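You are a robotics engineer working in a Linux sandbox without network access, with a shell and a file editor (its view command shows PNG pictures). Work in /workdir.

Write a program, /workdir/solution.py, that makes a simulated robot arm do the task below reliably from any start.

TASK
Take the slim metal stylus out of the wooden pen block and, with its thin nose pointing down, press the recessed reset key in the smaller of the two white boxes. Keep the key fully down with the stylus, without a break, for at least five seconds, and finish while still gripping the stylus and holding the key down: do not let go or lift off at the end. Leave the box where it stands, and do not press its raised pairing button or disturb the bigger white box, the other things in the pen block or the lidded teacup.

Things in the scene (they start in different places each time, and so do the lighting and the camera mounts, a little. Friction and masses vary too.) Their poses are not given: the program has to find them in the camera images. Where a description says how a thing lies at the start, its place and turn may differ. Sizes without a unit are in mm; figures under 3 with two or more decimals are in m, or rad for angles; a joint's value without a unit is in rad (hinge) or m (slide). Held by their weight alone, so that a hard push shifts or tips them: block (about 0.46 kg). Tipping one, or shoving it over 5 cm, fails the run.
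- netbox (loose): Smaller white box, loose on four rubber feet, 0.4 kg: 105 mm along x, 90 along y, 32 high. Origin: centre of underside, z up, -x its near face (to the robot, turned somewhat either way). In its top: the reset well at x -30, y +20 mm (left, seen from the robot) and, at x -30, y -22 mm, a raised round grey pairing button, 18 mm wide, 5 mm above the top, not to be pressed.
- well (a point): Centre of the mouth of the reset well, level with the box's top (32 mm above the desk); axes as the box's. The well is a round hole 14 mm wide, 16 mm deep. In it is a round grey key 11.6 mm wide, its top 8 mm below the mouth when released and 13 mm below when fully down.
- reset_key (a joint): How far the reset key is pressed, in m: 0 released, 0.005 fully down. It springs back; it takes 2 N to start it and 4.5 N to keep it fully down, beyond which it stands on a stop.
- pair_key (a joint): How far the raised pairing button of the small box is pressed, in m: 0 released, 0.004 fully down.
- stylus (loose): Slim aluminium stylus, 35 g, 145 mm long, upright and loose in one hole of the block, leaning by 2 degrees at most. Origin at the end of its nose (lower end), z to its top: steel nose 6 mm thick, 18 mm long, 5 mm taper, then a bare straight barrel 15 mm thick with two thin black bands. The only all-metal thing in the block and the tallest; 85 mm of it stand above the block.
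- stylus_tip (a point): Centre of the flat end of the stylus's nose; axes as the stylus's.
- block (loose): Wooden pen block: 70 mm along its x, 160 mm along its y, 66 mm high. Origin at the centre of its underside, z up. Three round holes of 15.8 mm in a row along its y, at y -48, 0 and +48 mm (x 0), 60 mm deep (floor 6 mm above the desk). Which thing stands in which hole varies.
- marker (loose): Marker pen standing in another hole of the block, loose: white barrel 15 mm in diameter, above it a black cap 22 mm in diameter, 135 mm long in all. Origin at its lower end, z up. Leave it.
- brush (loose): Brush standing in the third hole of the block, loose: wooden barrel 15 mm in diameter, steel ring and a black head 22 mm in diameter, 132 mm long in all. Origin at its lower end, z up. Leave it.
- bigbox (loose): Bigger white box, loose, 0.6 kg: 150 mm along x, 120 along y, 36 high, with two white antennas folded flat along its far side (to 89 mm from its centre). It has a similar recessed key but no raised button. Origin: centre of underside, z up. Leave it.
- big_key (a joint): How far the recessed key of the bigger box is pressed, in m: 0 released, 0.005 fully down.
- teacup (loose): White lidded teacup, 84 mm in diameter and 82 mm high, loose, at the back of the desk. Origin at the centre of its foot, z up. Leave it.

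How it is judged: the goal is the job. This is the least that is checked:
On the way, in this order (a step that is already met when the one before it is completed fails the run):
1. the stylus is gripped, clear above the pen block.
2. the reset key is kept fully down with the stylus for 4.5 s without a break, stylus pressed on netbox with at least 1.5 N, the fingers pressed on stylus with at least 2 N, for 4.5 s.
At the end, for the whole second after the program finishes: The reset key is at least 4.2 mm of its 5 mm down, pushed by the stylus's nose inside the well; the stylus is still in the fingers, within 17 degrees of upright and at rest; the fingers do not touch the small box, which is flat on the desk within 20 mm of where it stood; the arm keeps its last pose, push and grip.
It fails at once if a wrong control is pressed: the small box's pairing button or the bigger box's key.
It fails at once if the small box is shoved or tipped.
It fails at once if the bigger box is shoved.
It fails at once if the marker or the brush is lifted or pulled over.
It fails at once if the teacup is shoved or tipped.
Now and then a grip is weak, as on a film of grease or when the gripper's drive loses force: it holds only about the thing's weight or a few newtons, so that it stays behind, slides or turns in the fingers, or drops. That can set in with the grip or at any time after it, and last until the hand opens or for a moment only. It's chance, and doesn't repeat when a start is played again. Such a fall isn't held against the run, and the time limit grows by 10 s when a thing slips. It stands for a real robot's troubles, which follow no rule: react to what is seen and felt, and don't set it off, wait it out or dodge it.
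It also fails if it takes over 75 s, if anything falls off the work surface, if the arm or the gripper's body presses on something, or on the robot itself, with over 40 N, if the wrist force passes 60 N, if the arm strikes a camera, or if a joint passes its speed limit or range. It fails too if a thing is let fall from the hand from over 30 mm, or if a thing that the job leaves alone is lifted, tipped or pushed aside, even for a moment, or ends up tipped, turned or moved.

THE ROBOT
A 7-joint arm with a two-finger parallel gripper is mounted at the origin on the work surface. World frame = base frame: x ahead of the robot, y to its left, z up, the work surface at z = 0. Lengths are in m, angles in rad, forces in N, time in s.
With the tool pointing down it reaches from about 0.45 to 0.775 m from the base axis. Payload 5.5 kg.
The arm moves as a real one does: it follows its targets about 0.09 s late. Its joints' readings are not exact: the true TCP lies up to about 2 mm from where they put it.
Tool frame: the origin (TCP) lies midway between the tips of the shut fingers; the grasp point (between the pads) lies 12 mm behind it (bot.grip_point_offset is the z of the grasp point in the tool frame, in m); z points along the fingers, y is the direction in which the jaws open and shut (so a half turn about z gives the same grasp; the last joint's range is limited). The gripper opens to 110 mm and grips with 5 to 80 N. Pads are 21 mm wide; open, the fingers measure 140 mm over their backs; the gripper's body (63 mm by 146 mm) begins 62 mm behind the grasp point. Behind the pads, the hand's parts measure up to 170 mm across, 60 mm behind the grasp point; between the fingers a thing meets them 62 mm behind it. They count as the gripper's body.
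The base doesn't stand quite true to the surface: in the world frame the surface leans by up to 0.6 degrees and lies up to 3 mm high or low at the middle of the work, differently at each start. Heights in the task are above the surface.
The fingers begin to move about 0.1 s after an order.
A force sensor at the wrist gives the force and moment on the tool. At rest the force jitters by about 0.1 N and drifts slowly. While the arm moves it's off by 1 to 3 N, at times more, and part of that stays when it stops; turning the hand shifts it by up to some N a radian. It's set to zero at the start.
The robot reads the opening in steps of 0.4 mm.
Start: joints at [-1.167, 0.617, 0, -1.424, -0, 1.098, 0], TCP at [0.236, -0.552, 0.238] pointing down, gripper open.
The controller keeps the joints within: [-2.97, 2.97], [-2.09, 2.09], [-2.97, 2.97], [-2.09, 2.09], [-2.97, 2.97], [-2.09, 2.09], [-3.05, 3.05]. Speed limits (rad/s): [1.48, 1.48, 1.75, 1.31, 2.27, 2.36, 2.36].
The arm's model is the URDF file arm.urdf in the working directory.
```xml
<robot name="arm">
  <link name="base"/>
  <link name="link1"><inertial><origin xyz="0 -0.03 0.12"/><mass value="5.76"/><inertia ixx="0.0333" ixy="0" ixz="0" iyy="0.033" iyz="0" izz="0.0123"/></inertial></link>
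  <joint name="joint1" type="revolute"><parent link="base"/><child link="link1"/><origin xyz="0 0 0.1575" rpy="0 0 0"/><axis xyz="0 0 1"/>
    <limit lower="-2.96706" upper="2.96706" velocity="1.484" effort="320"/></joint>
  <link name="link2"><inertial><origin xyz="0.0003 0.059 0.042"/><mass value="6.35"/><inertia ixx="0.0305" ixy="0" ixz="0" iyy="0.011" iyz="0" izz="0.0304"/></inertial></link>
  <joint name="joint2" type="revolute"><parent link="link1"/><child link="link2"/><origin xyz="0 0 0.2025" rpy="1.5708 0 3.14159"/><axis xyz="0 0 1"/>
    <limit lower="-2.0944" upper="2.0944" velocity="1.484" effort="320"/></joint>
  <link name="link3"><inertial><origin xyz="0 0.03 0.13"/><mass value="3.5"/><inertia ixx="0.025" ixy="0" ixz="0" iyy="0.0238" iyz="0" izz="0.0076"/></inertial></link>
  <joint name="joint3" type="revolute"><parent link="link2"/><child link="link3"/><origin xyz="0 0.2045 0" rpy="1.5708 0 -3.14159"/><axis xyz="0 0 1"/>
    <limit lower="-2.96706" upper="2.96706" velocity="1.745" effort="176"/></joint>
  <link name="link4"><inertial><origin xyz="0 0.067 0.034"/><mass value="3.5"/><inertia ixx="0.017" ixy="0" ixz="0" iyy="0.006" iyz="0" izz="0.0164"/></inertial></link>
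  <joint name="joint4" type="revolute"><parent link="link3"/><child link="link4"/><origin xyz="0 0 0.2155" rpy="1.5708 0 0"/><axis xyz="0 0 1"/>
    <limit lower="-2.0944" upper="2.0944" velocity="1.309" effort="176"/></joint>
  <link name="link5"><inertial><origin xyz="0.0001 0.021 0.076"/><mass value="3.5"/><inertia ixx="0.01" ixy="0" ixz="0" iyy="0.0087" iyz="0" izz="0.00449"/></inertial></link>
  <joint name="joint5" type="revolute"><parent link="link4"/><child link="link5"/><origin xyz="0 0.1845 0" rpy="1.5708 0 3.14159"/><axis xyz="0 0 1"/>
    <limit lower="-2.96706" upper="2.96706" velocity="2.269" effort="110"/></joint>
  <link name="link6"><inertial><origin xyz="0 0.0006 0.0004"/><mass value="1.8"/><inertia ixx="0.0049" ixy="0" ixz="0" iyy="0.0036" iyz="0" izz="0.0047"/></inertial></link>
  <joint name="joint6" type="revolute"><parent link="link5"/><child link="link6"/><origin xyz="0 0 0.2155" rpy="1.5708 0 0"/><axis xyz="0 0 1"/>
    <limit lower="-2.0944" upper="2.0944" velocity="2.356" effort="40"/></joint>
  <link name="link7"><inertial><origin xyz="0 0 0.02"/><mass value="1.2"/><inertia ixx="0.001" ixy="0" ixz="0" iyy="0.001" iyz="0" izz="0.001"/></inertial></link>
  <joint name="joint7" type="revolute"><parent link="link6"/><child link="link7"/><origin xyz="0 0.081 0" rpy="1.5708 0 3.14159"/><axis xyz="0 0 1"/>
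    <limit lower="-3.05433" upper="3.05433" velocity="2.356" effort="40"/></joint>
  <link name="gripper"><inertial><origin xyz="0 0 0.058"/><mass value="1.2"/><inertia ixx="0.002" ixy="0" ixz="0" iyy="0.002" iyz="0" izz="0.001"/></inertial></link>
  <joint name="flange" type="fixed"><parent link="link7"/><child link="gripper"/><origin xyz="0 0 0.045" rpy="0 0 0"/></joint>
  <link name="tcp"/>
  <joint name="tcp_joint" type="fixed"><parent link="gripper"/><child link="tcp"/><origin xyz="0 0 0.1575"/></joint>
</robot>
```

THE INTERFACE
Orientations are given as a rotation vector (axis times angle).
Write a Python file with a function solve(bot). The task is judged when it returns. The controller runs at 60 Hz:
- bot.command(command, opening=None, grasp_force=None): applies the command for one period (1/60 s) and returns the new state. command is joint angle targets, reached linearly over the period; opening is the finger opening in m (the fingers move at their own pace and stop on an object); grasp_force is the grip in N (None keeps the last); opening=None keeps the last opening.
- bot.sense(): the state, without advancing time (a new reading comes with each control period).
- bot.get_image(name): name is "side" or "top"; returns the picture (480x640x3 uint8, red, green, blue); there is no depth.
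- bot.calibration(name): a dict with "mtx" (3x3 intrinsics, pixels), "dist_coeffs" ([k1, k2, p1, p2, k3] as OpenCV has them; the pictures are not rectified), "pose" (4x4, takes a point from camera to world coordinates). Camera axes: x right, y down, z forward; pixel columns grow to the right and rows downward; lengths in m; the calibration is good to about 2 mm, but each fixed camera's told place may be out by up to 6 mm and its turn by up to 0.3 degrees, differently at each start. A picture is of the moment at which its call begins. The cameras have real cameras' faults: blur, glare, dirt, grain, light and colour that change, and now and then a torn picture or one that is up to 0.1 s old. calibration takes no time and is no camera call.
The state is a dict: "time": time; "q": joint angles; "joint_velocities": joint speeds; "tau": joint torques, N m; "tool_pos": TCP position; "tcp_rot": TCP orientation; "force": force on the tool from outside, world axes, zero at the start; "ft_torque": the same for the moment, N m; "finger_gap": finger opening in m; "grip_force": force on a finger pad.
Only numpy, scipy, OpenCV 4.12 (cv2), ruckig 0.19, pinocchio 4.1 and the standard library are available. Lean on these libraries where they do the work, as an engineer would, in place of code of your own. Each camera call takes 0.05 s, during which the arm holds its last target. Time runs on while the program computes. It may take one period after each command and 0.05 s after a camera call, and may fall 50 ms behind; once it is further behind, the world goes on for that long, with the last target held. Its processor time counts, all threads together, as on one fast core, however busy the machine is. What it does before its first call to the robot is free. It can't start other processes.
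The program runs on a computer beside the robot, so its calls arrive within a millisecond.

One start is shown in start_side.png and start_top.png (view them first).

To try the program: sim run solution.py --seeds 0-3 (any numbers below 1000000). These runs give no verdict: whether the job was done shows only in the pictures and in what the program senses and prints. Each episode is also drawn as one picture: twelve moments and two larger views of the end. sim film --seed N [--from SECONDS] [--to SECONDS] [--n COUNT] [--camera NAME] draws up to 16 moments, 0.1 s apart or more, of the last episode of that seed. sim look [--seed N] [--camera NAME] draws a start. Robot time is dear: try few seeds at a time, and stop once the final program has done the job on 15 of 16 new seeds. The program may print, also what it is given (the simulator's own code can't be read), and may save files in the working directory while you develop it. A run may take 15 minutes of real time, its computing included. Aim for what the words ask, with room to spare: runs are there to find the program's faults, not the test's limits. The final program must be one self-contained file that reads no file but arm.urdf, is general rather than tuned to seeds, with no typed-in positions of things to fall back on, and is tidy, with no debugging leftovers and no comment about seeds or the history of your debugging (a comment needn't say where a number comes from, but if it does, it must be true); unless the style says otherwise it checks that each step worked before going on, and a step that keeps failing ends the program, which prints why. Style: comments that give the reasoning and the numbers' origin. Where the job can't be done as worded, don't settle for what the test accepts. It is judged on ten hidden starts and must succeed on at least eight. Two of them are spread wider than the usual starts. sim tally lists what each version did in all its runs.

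View /workdir/start_side.png

View /workdir/start_top.png

```bash
cd /workdir; ls -la; sim --help; sim run --help; sim look --help; sim film --help; nproc; python3 -c "import cv2,scipy,pinocchio,ruckig;print('ok')"
```

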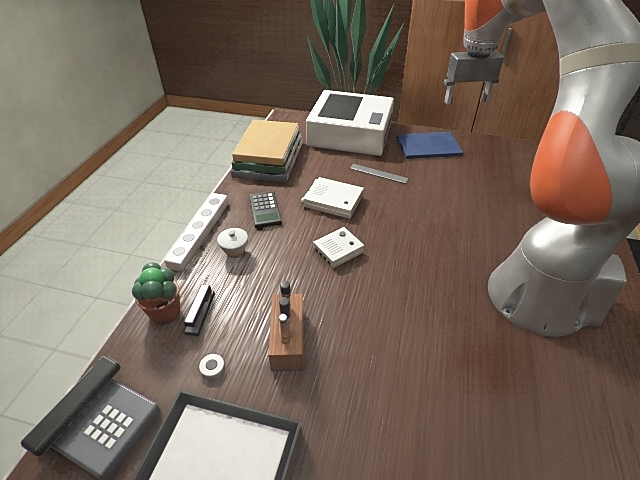

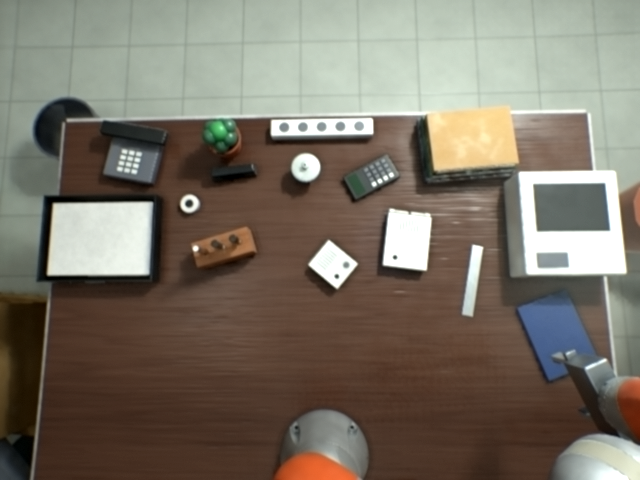

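```text
total 788
drwxr-xr-x  3 agent agent   4096 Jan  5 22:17 .
drwxr-xr-x 23 root  root    4096 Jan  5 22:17 ..
-rw-r--r--  1 agent agent   3287 Jan  1  1970 arm.urdf
drwxr-xr-x  2 agent agent   4096 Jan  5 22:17 pics
-rw-r--r--  1 agent agent 461616 Jan  1  1970 start_side.png
-rw-r--r--  1 agent agent 323826 Jan  1  1970 start_top.png
usage: sim [-h] {run,look,film,tally} ...

positional arguments:
  {run,look,film,tally}

options:
  -h, --help            show this help message and exit
usage: sim run [-h] [--seeds SEEDS] [--film] program

positional arguments:
  program

options:
  -h, --help     show this help message and exit
  --seeds SEEDS
  --film
usage: sim look [-h] [--seed SEED] [--camera CAMERA]

options:
  -h, --help       show this help message and exit
  --seed SEED
  --camera CAMERA
usage: sim film [-h] [--seed SEED] [--from START] [--to STOP] [--n N]
                [--camera CAMERA]

options:
  -h, --help       show this help message and exit
  --seed SEED
  --from START
  --to STOP
  --n N
  --camera CAMERA
4
ok
```

```bash
cd /workdir; mkdir -p data; cat > grab.py <<'E'
import numpy as np, pickle, time, os
def solve(bot):
    d={'cal':{n:bot.calibration(n) for n in('side','top')},'img':{'side':[],'top':[]}}
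    for i in range(5):
        for n in('side','top'): d['img'][n].append(bot.get_image(n))
    d['s']=bot.sense()
    k='%08x'%(hash(tuple(np.array(d['cal']['top']['pose']).ravel()))&0xffffffff)
    pickle.dump(d,open(f'data/g_{k}.pkl','wb'))
    np.set_printoptions(precision=4,suppress=True)
    print('KEY',k)
    if len(os.listdir('data'))<2: print(d['cal'],d['s'],bot.grip_point_offset,[a for a in dir(bot) if a[0]!='_'])
E
time sim run grab.py --seeds 0-0; ls data pics; sim look --seed 1; sim tally
```

```text
seed 0: ran (1.8 s)
  peaks (forces smoothed over 0.04 s; joint_speed as a share of its limit): {'wrist_N': 0.04, 'joint_speed': 0.0}
  printed:
    KEY 7cae1ad5
    {'side': {'mtx': array([[432.1133,   0.    , 324.1533],
           [  0.    , 431.5667, 239.7867],
           [  0.    ,   0.    ,   1.    ]]), 'dist_coeffs': array([-0.0562,  0.0644,  0.0006,  0.0008, -0.0208]), 'pose': array([[-0.9577, -0.2015,  0.2055,  0.3428],
           [-0.2875,  0.6353, -0.7168,  0.7999],
           [ 0.0138, -0.7455, -0.6663,  0.8136],
           [ 0.    ,  0.    ,  0.    ,  1.    ]])}, 'top': {'mtx': array([[423.28,   0.  , 319.5 ],
           [  0.  , 423.28, 239.5 ],
           [  0.  ,   0.  ,   1.  ]]), 'dist_coeffs': array([-0.05,  0.06,  0.  ,  0.  ,  0.  ]), 'pose': array([[-0.0073, -0.9885,  0.1509,  0.405 ],
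           [-1.    ,  0.0078,  0.0026, -0.025 ],
           [-0.0037, -0.1509, -0.9885,  1.1828],
           [ 0.    ,  0.    ,  0.    ,  1.    ]])}} {'time': 0.5, 'q': array([-1.167 ,  0.6173,  0.    , -1.4244, -0.    ,  1.0983,  0.    ]), 'joint_velocities': array([-0.0004, -0.0011,  0.0002,  0.    ,  0.0001,  0.0008,  0.0016]), 'tau': array([ -0.1172, -59.909 ,  -0.5439,  24.8127,  -0.6419,  -0.0164,
             0.0022]), 'tool_pos': array([ 0.2358, -0.5518,  0.2375]), 'tcp_rot': array([ 1.7301,  2.6207, -0.0014]), 'force': array([-0.0068, -0.0193,  0.0162]), 'ft_torque': array([-0.008 ,  0.0005,  0.0183]), 'grip_force': 0.0, 'finger_gap': 0.110366} -0.0125 ['Unreachable', 'calibration', 'command', 'get_image', 'grip_point_offset', 'sense']
1 run
data:
g_7cae1ad5.pkl

pics:
picture: /workdir/pics/look_1.png
version 1, grab.py: 1 runs, on seeds 0; peak wrist force 0 N, highest fall 0 mm, largest shift of a thing to be left alone 0 mm
The program as it stands hasn't run.

real	0m6.601s
user	0m0.026s
sys	0m0.004s
```

View /workdir/pics/look_1.png

```bash
cd /workdir; sim look --seed 2 --camera top; sim look --seed 2 --camera foo;  python3 -c "
import cv2,glob
for f in glob.glob('pics/*'): print(f,cv2.imread(f).shape)"
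```

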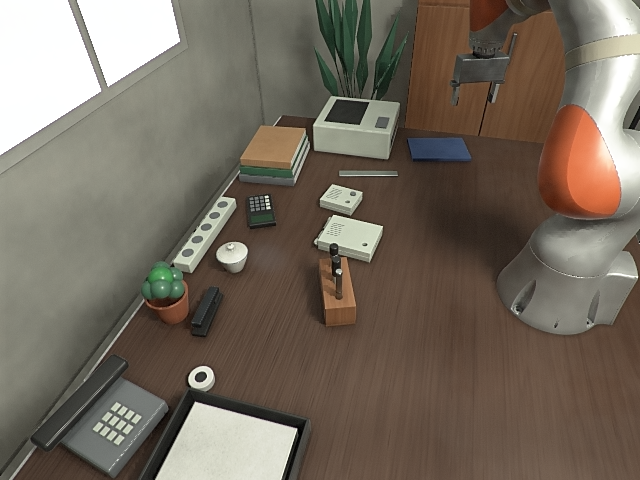

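```text
picture: /workdir/pics/look_2.png
pics/look_1.png (480, 640, 3)
pics/look_2.png (480, 640, 3)
refused: cameras: side, top
```

```bash
cd /workdir; sim run grab.py --seeds 1-23 > g.log; python3 - <<'E'
import re,os,pickle,numpy as np,cv2
os.rename('data/g_7cae1ad5.pkl','data/s0.pkl')
t=open('g.log').read()
for s,k in re.findall(r'seed (\d+):.*?KEY (\w+)',t,re.S): os.rename(f'data/g_{k}.pkl',f'data/s{s}.pkl')
np.set_printoptions(precision=3,suppress=True)
T=[];S=[]
for s in range(24):
    d=pickle.load(open(f'data/s{s}.pkl','rb'))
    print(s,d['cal']['side']['pose'][:3,3],d['cal']['side']['pose'][:3,2],d['cal']['top']['pose'][:3,3],d['cal']['top']['pose'][:3,2],d['cal']['side']['mtx'][0],d['cal']['top']['mtx'][0])
    T.append(d['img']['top'][0][120:360,120:520]);S.append(d['img']['side'][0][150:390,130:530])
for n,L in(('T',T),('S',S)):
    cv2.imwrite(f'pics/m{n}.png',np.vstack([np.hstack(L[i:i+4]) for i in range(0,24,4)])[...,::-1])
E
tail -5 g.log; ls pics
```

View /workdir/pics/mT.png

View /workdir/pics/mS.png

```text
0 [0.343 0.8   0.814] [ 0.206 -0.717 -0.666] [ 0.405 -0.025  1.183] [ 0.151  0.003 -0.989] [432.113   0.    324.153] [423.28   0.   319.5 ]
1 [0.349 0.819 0.822] [ 0.196 -0.717 -0.669] [ 0.397 -0.007  1.203] [ 0.152  0.    -0.988] [432.113   0.    324.153] [423.28   0.   319.5 ]
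2 [0.337 0.817 0.847] [ 0.216 -0.708 -0.672] [0.397 0.001 1.206] [ 0.157 -0.018 -0.987] [432.113   0.    324.153] [423.28   0.   319.5 ]
3 [0.314 0.826 0.805] [ 0.215 -0.738 -0.64 ] [ 0.4   -0.011  1.203] [ 0.135  0.013 -0.991] [432.113   0.    324.153] [423.28   0.   319.5 ]
4 [0.363 0.793 0.838] [ 0.168 -0.716 -0.678] [ 0.395 -0.019  1.209] [ 0.156  0.014 -0.988] [432.113   0.    324.153] [423.28   0.   319.5 ]
5 [0.325 0.808 0.832] [ 0.213 -0.719 -0.662] [ 0.397 -0.006  1.192] [ 0.147 -0.01  -0.989] [432.113   0.    324.153] [423.28   0.   319.5 ]
6 [0.349 0.804 0.825] [ 0.188 -0.73  -0.657] [ 0.433 -0.024  1.198] [ 0.128  0.    -0.992] [432.113   0.    324.153] [423.28   0.   319.5 ]
7 [0.32  0.793 0.834] [ 0.21  -0.694 -0.689] [ 0.379 -0.027  1.186] [ 0.168  0.025 -0.985] [432.113   0.    324.153] [423.28   0.   319.5 ]
8 [0.36  0.807 0.845] [ 0.187 -0.716 -0.672] [0.423 0.002 1.197] [ 0.131 -0.026 -0.991] [432.113   0.    324.153] [423.28   0.   319.5 ]
9 [0.361 0.824 0.827] [ 0.197 -0.716 -0.67 ] [ 0.406 -0.004  1.206] [ 0.153 -0.009 -0.988] [432.113   0.    324.153] [423.28   0.   319.5 ]
10 [0.365 0.82  0.851] [ 0.185 -0.715 -0.675] [ 0.432 -0.022  1.214] [ 0.105 -0.003 -0.994] [432.113   0.    324.153] [423.28   0.   319.5 ]
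11 [0.346 0.805 0.843] [ 0.184 -0.7   -0.69 ] [ 0.39  -0.012  1.208] [ 0.155  0.01  -0.988] [432.113   0.    324.153] [423.28   0.   319.5 ]
12 [0.32  0.827 0.834] [ 0.23  -0.702 -0.674] [0.399 0.005 1.195] [ 0.152 -0.019 -0.988] [432.113   0.    324.153] [423.28   0.   319.5 ]
13 [0.334 0.809 0.841] [ 0.209 -0.714 -0.669] [ 0.429 -0.014  1.209] [ 0.124  0.005 -0.992] [432.113   0.    324.153] [423.28   0.   319.5 ]
14 [0.33  0.804 0.82 ] [ 0.217 -0.725 -0.654] [ 0.413 -0.004  1.198] [ 0.122 -0.011 -0.992] [432.113   0.    324.153] [423.28   0.   319.5 ]
15 [0.336 0.81  0.84 ] [ 0.215 -0.705 -0.676] [ 0.393 -0.013  1.204] [ 0.145  0.014 -0.989] [432.113   0.    324.153] [423.28   0.   319.5 ]
16 [0.361 0.797 0.812] [ 0.177 -0.721 -0.67 ] [ 0.4   -0.026  1.206] [ 0.158  0.018 -0.987] [432.113   0.    324.153] [423.28   0.   319.5 ]
17 [0.336 0.79  0.817] [ 0.213 -0.71  -0.672] [ 0.423 -0.005  1.192] [ 0.121  0.012 -0.993] [432.113   0.    324.153] [423.28   0.   319.5 ]
18 [0.324 0.813 0.842] [ 0.22  -0.705 -0.674] [ 0.398 -0.027  1.205] [ 0.134  0.024 -0.991] [432.113   0.    324.153] [423.28   0.   319.5 ]
19 [0.336 0.8   0.834] [ 0.199 -0.709 -0.676] [ 0.414 -0.022  1.199] [ 0.148  0.002 -0.989] [432.113   0.    324.153] [423.28   0.   319.5 ]
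20 [0.326 0.8   0.811] [ 0.21  -0.709 -0.673] [0.412 0.017 1.207] [ 0.129 -0.041 -0.991] [432.113   0.    324.153] [423.28   0.   319.5 ]
21 [0.342 0.822 0.824] [ 0.199 -0.729 -0.655] [0.43  0.014 1.194] [ 0.14  -0.033 -0.99 ] [432.113   0.    324.153] [423.28   0.   319.5 ]
22 [0.343 0.808 0.825] [ 0.201 -0.714 -0.67 ] [ 0.397 -0.017  1.178] [ 0.153  0.013 -0.988] [432.113   0.    324.153] [423.28   0.   319.5 ]
23 [0.324 0.805 0.834] [ 0.197 -0.695 -0.691] [0.406 0.002 1.216] [ 0.13  -0.015 -0.991] [432.113   0.    324.153] [423.28   0.   319.5 ]
seed 23: ran (1.8 s)
  peaks (forces smoothed over 0.04 s; joint_speed as a share of its limit): {'wrist_N': 0.03, 'joint_speed': 0.0}
  printed:
    KEY 28f3c8bf
23 run
look_1.png
look_2.png
mS.png
mT.png
```

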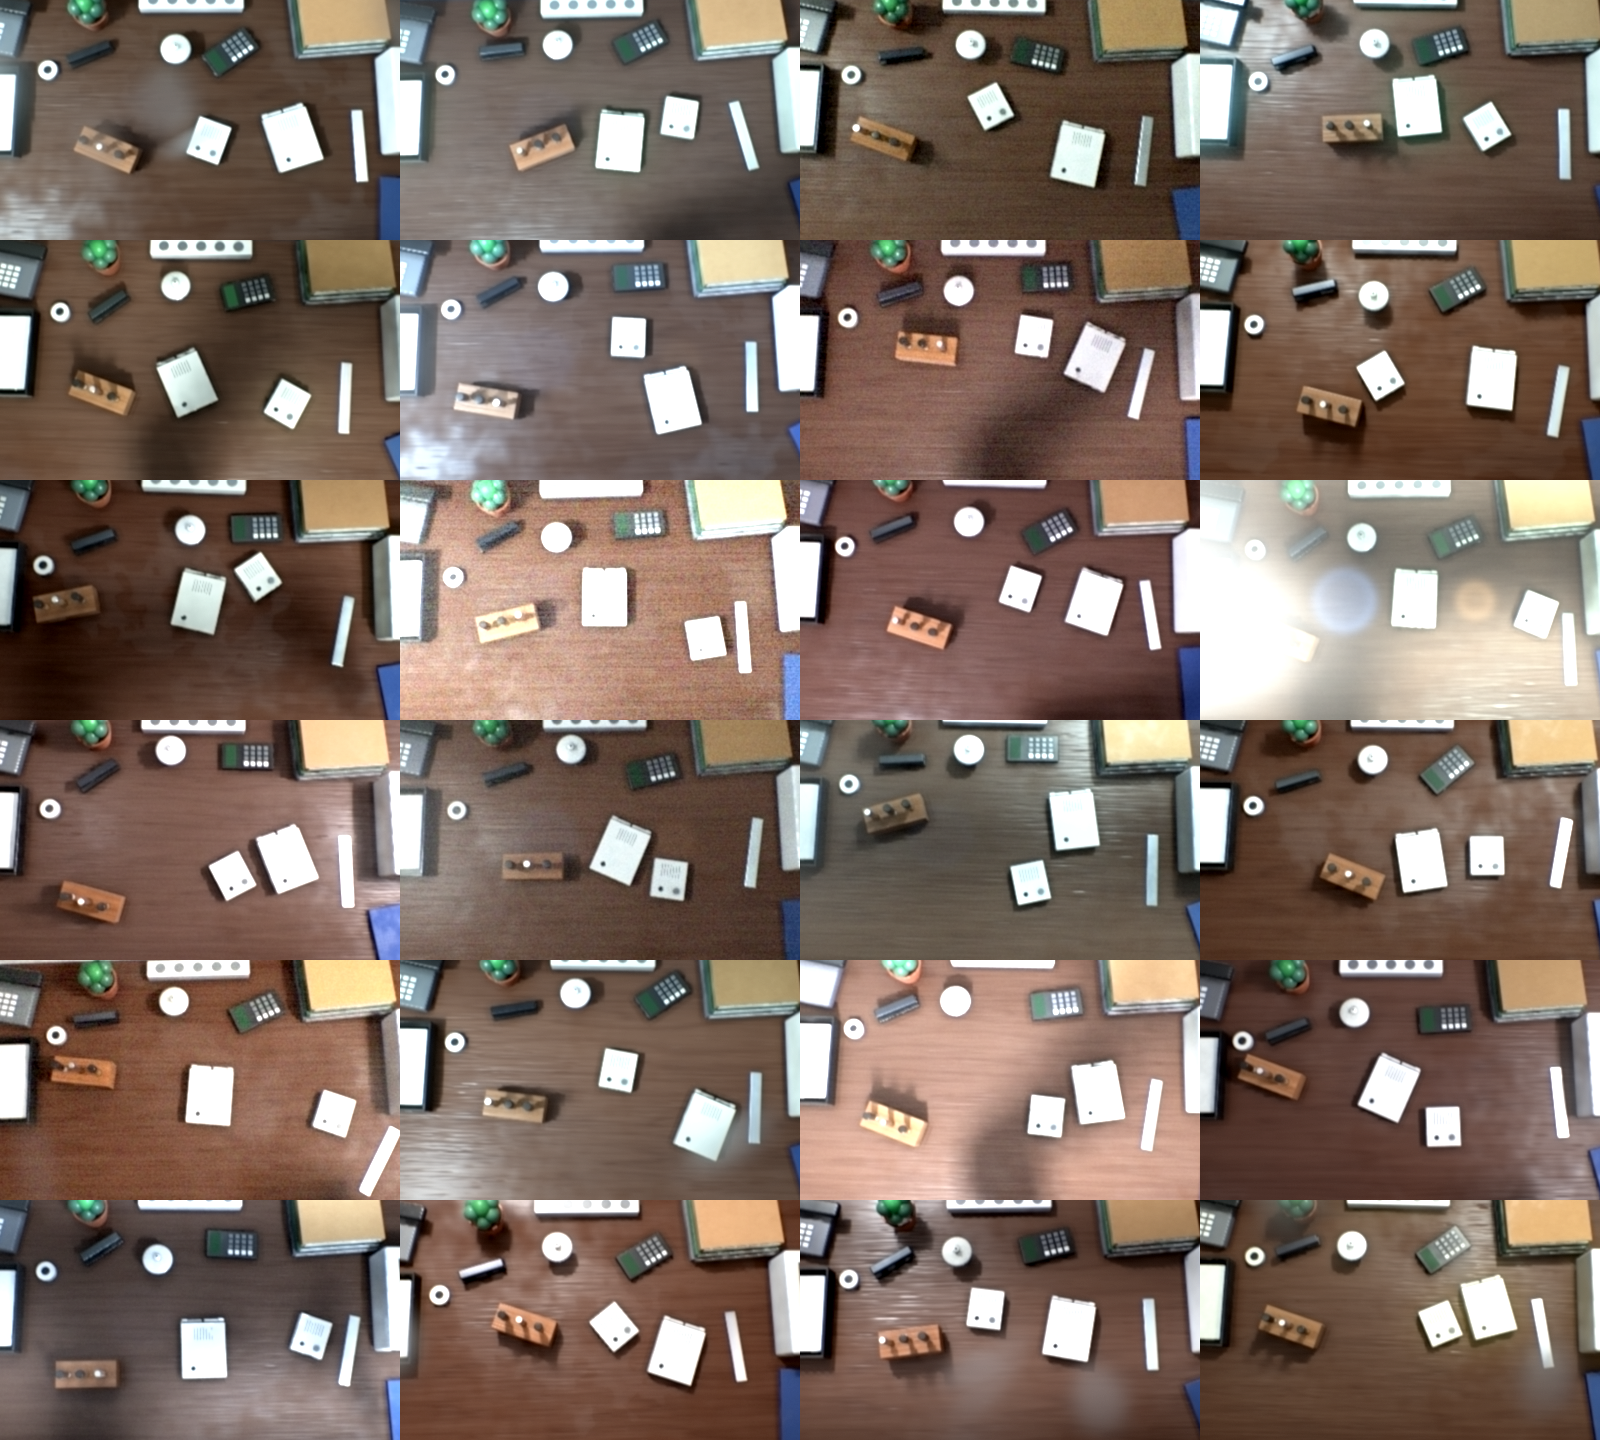

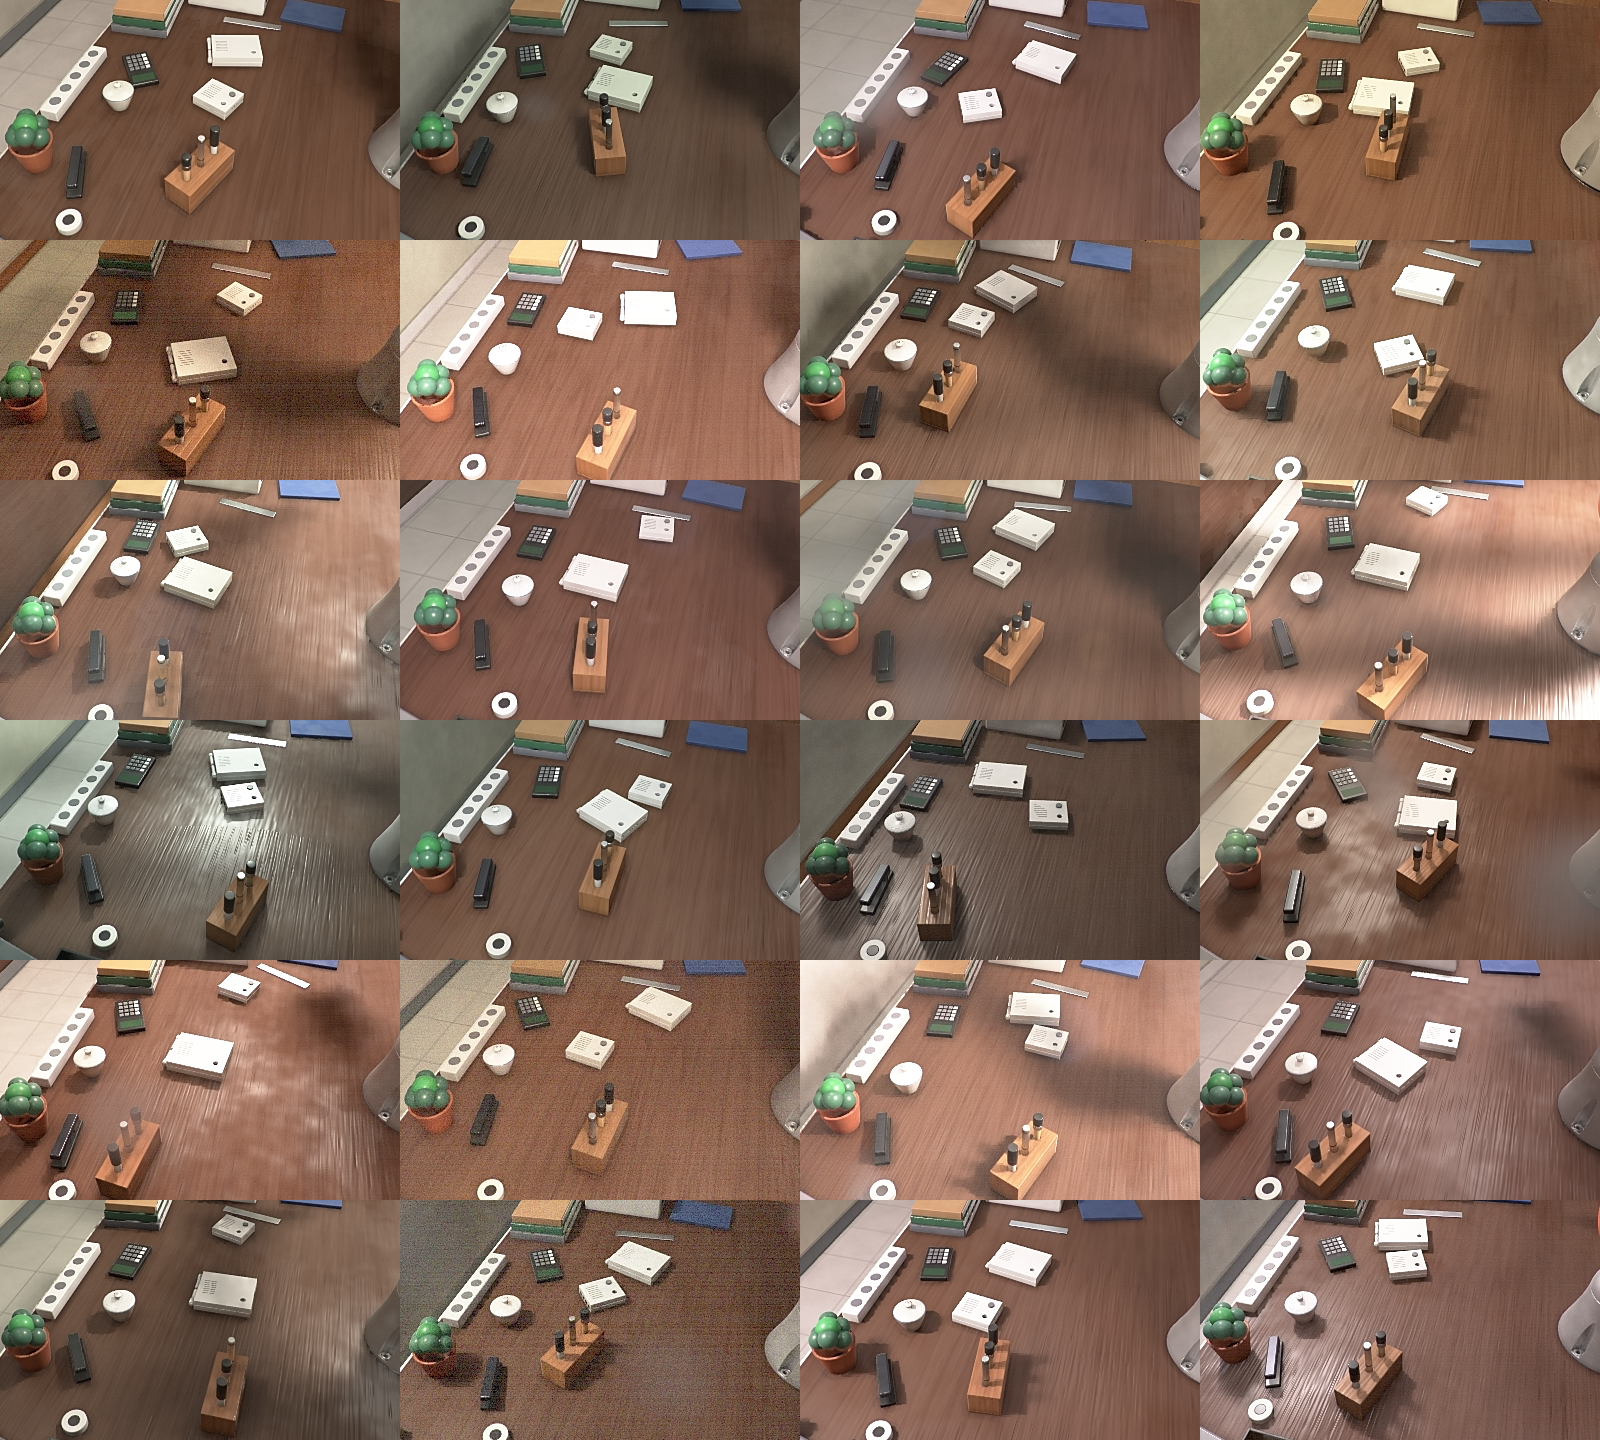

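```bash
cd /workdir; python3 - <<'E'
import pickle,numpy as np,cv2
rows=[]
for s in (0,9,11,8):
    d=pickle.load(open(f'data/s{s}.pkl','rb'))
    rows.append(np.hstack([i[150:350,140:460] for i in d['img']['top']]))
    rows.append(np.hstack([i[190:390,170:490] for i in d['img']['side']]))
cv2.imwrite('pics/a.png',np.vstack(rows)[...,::-1])
rows=[]
for s,(x,y),(u,v) in ((0,(280,220),(180,220)),(7,(290,230),(200,215))):
    d=pickle.load(open(f'data/s{s}.pkl','rb'))
    a=np.median(d['img']['side'],0).astype('u1')[y:y+140,x:x+120]
    b=np.median(d['img']['top'],0).astype('u1')[v-20:v+120,u:u+190]
    rows.append(cv2.resize(np.hstack([a,b]),None,fx=5,fy=5,interpolation=cv2.INTER_CUBIC))
cv2.imwrite('pics/b.png',np.vstack(rows)[...,::-1])
for s in range(24):
    d=pickle.load(open(f'data/s{s}.pkl','rb'))
    o=[]
    for n in('top','side'):
        g=[cv2.cvtColor(i,cv2.COLOR_RGB2GRAY).astype('f4') for i in d['img'][n]]
        o+= [np.round([np.hypot(*cv2.phaseCorrelate(g[0],x)[0]) for x in g[1:]],2),np.round([x.mean() for x in g]),round(float((g[0]-g[1]).std()),1)]
    print(s,*o)
E
```

View /workdir/pics/a.png

View /workdir/pics/b.png

```text
0 [0.   0.01 0.   0.  ] [125. 125. 125. 125. 125.] 0.9 [0.   0.   0.01 0.  ] [121. 121. 121. 121. 121.] 1.5
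1 [0.   0.   0.01 0.01] [132. 132. 132. 131. 133.] 1.0 [0.   0.   0.01 0.  ] [108. 108. 107. 107. 108.] 2.8
2 [0.01 0.01 0.02 0.01] [107. 107. 109. 109. 108.] 5.5 [0. 0. 0. 0.] [129. 129. 129. 129. 129.] 1.5
3 [0.01 0.   0.01 0.02] [119. 118. 118. 115. 118.] 1.6 [0.   0.   0.01 0.  ] [116. 116. 116. 116. 116.] 3.0
4 [0.02 0.03 0.04 0.03] [113. 116. 119. 118. 115.] 5.9 [0.01 0.02 0.02 0.01] [114. 114. 114. 114. 114.] 12.8
5 [0.   0.01 0.   0.01] [151. 150. 150. 149. 150.] 0.9 [0.01 0.01 0.   0.01] [162. 162. 162. 162. 162.] 4.6
6 [0.02 0.03 0.01 0.01] [113. 108. 109. 108. 110.] 7.1 [0.01 0.01 0.01 0.  ] [122. 126. 124. 121. 120.] 7.1
7 [0.   0.01 0.   0.  ] [120. 120. 122. 122. 120.] 1.2 [0.   0.01 0.01 0.01] [139. 139. 139. 139. 139.] 3.2
8 [0.03 0.05 0.06 0.03] [76. 77. 75. 73. 74.] 6.4 [0.   0.01 0.   0.01] [122. 122. 122. 122. 122.] 2.7
9 [0.02 0.01 0.01 0.03] [192. 192. 192. 192. 192.] 8.1 [0. 0. 0. 0.] [118. 119. 119. 119. 119.] 1.8
10 [0.01 0.01 0.   0.01] [122. 122. 122. 121. 121.] 1.6 [0.01 0.01 0.01 0.  ] [123. 122. 122. 123. 123.] 7.5
11 [0.08 0.07 0.04 0.02] [202. 194. 199. 207. 209.] 24.0 [0.01 0.02 0.02 0.02] [152. 152. 154. 154. 155.] 20.7
12 [0.02 0.02 0.01 0.01] [137. 140. 139. 138. 138.] 2.0 [0.   0.01 0.01 0.01] [114. 113. 112. 112. 114.] 9.5
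13 [0.   0.01 0.01 0.01] [ 98.  98. 101.  98.  98.] 4.2 [0.   0.   0.01 0.  ] [109. 109. 109. 109. 109.] 1.5
14 [0.01 0.03 0.03 0.01] [117. 117. 124. 125. 124.] 16.3 [0.01 0.01 0.01 0.01] [96. 96. 97. 97. 97.] 3.1
15 [0.01 0.01 0.01 0.01] [121. 122. 122. 122. 122.] 1.5 [0.   0.   0.   0.01] [117. 117. 117. 117. 117.] 2.6
16 [0.02 0.02 0.01 0.02] [138. 138. 138. 138. 138.] 4.7 [0.   0.   0.01 0.01] [121. 121. 121. 121. 121.] 4.0
17 [0.01 0.02 0.01 0.01] [133. 132. 131. 130. 129.] 5.2 [0.01 0.01 0.01 0.01] [133. 133. 133. 133. 133.] 12.0
18 [0.   0.   0.01 0.  ] [194. 193. 196. 193. 193.] 1.5 [0.01 0.01 0.01 0.01] [180. 180. 180. 180. 180.] 3.7
19 [0.01 0.01 0.01 0.  ] [106. 107. 106. 107. 107.] 1.1 [0. 0. 0. 0.] [116. 116. 116. 116. 116.] 1.6
20 [0.01 0.08 0.09 0.04] [136. 126. 127. 123. 117.] 29.2 [0. 0. 0. 0.] [116. 116. 116. 116. 116.] 1.5
21 [0.01 0.01 0.01 0.01] [107. 106. 109. 105. 107.] 1.5 [0.02 0.01 0.01 0.01] [107. 107. 107. 107. 107.] 15.6
22 [0.02 0.08 0.04 0.02] [126. 120. 116. 120. 127.] 20.1 [0.   0.   0.01 0.  ] [130. 130. 130. 130. 130.] 1.7
23 [0. 0. 0. 0.] [107. 108. 108. 108. 108.] 1.0 [0.   0.01 0.01 0.01] [114. 115. 115. 114. 113.] 4.3
```

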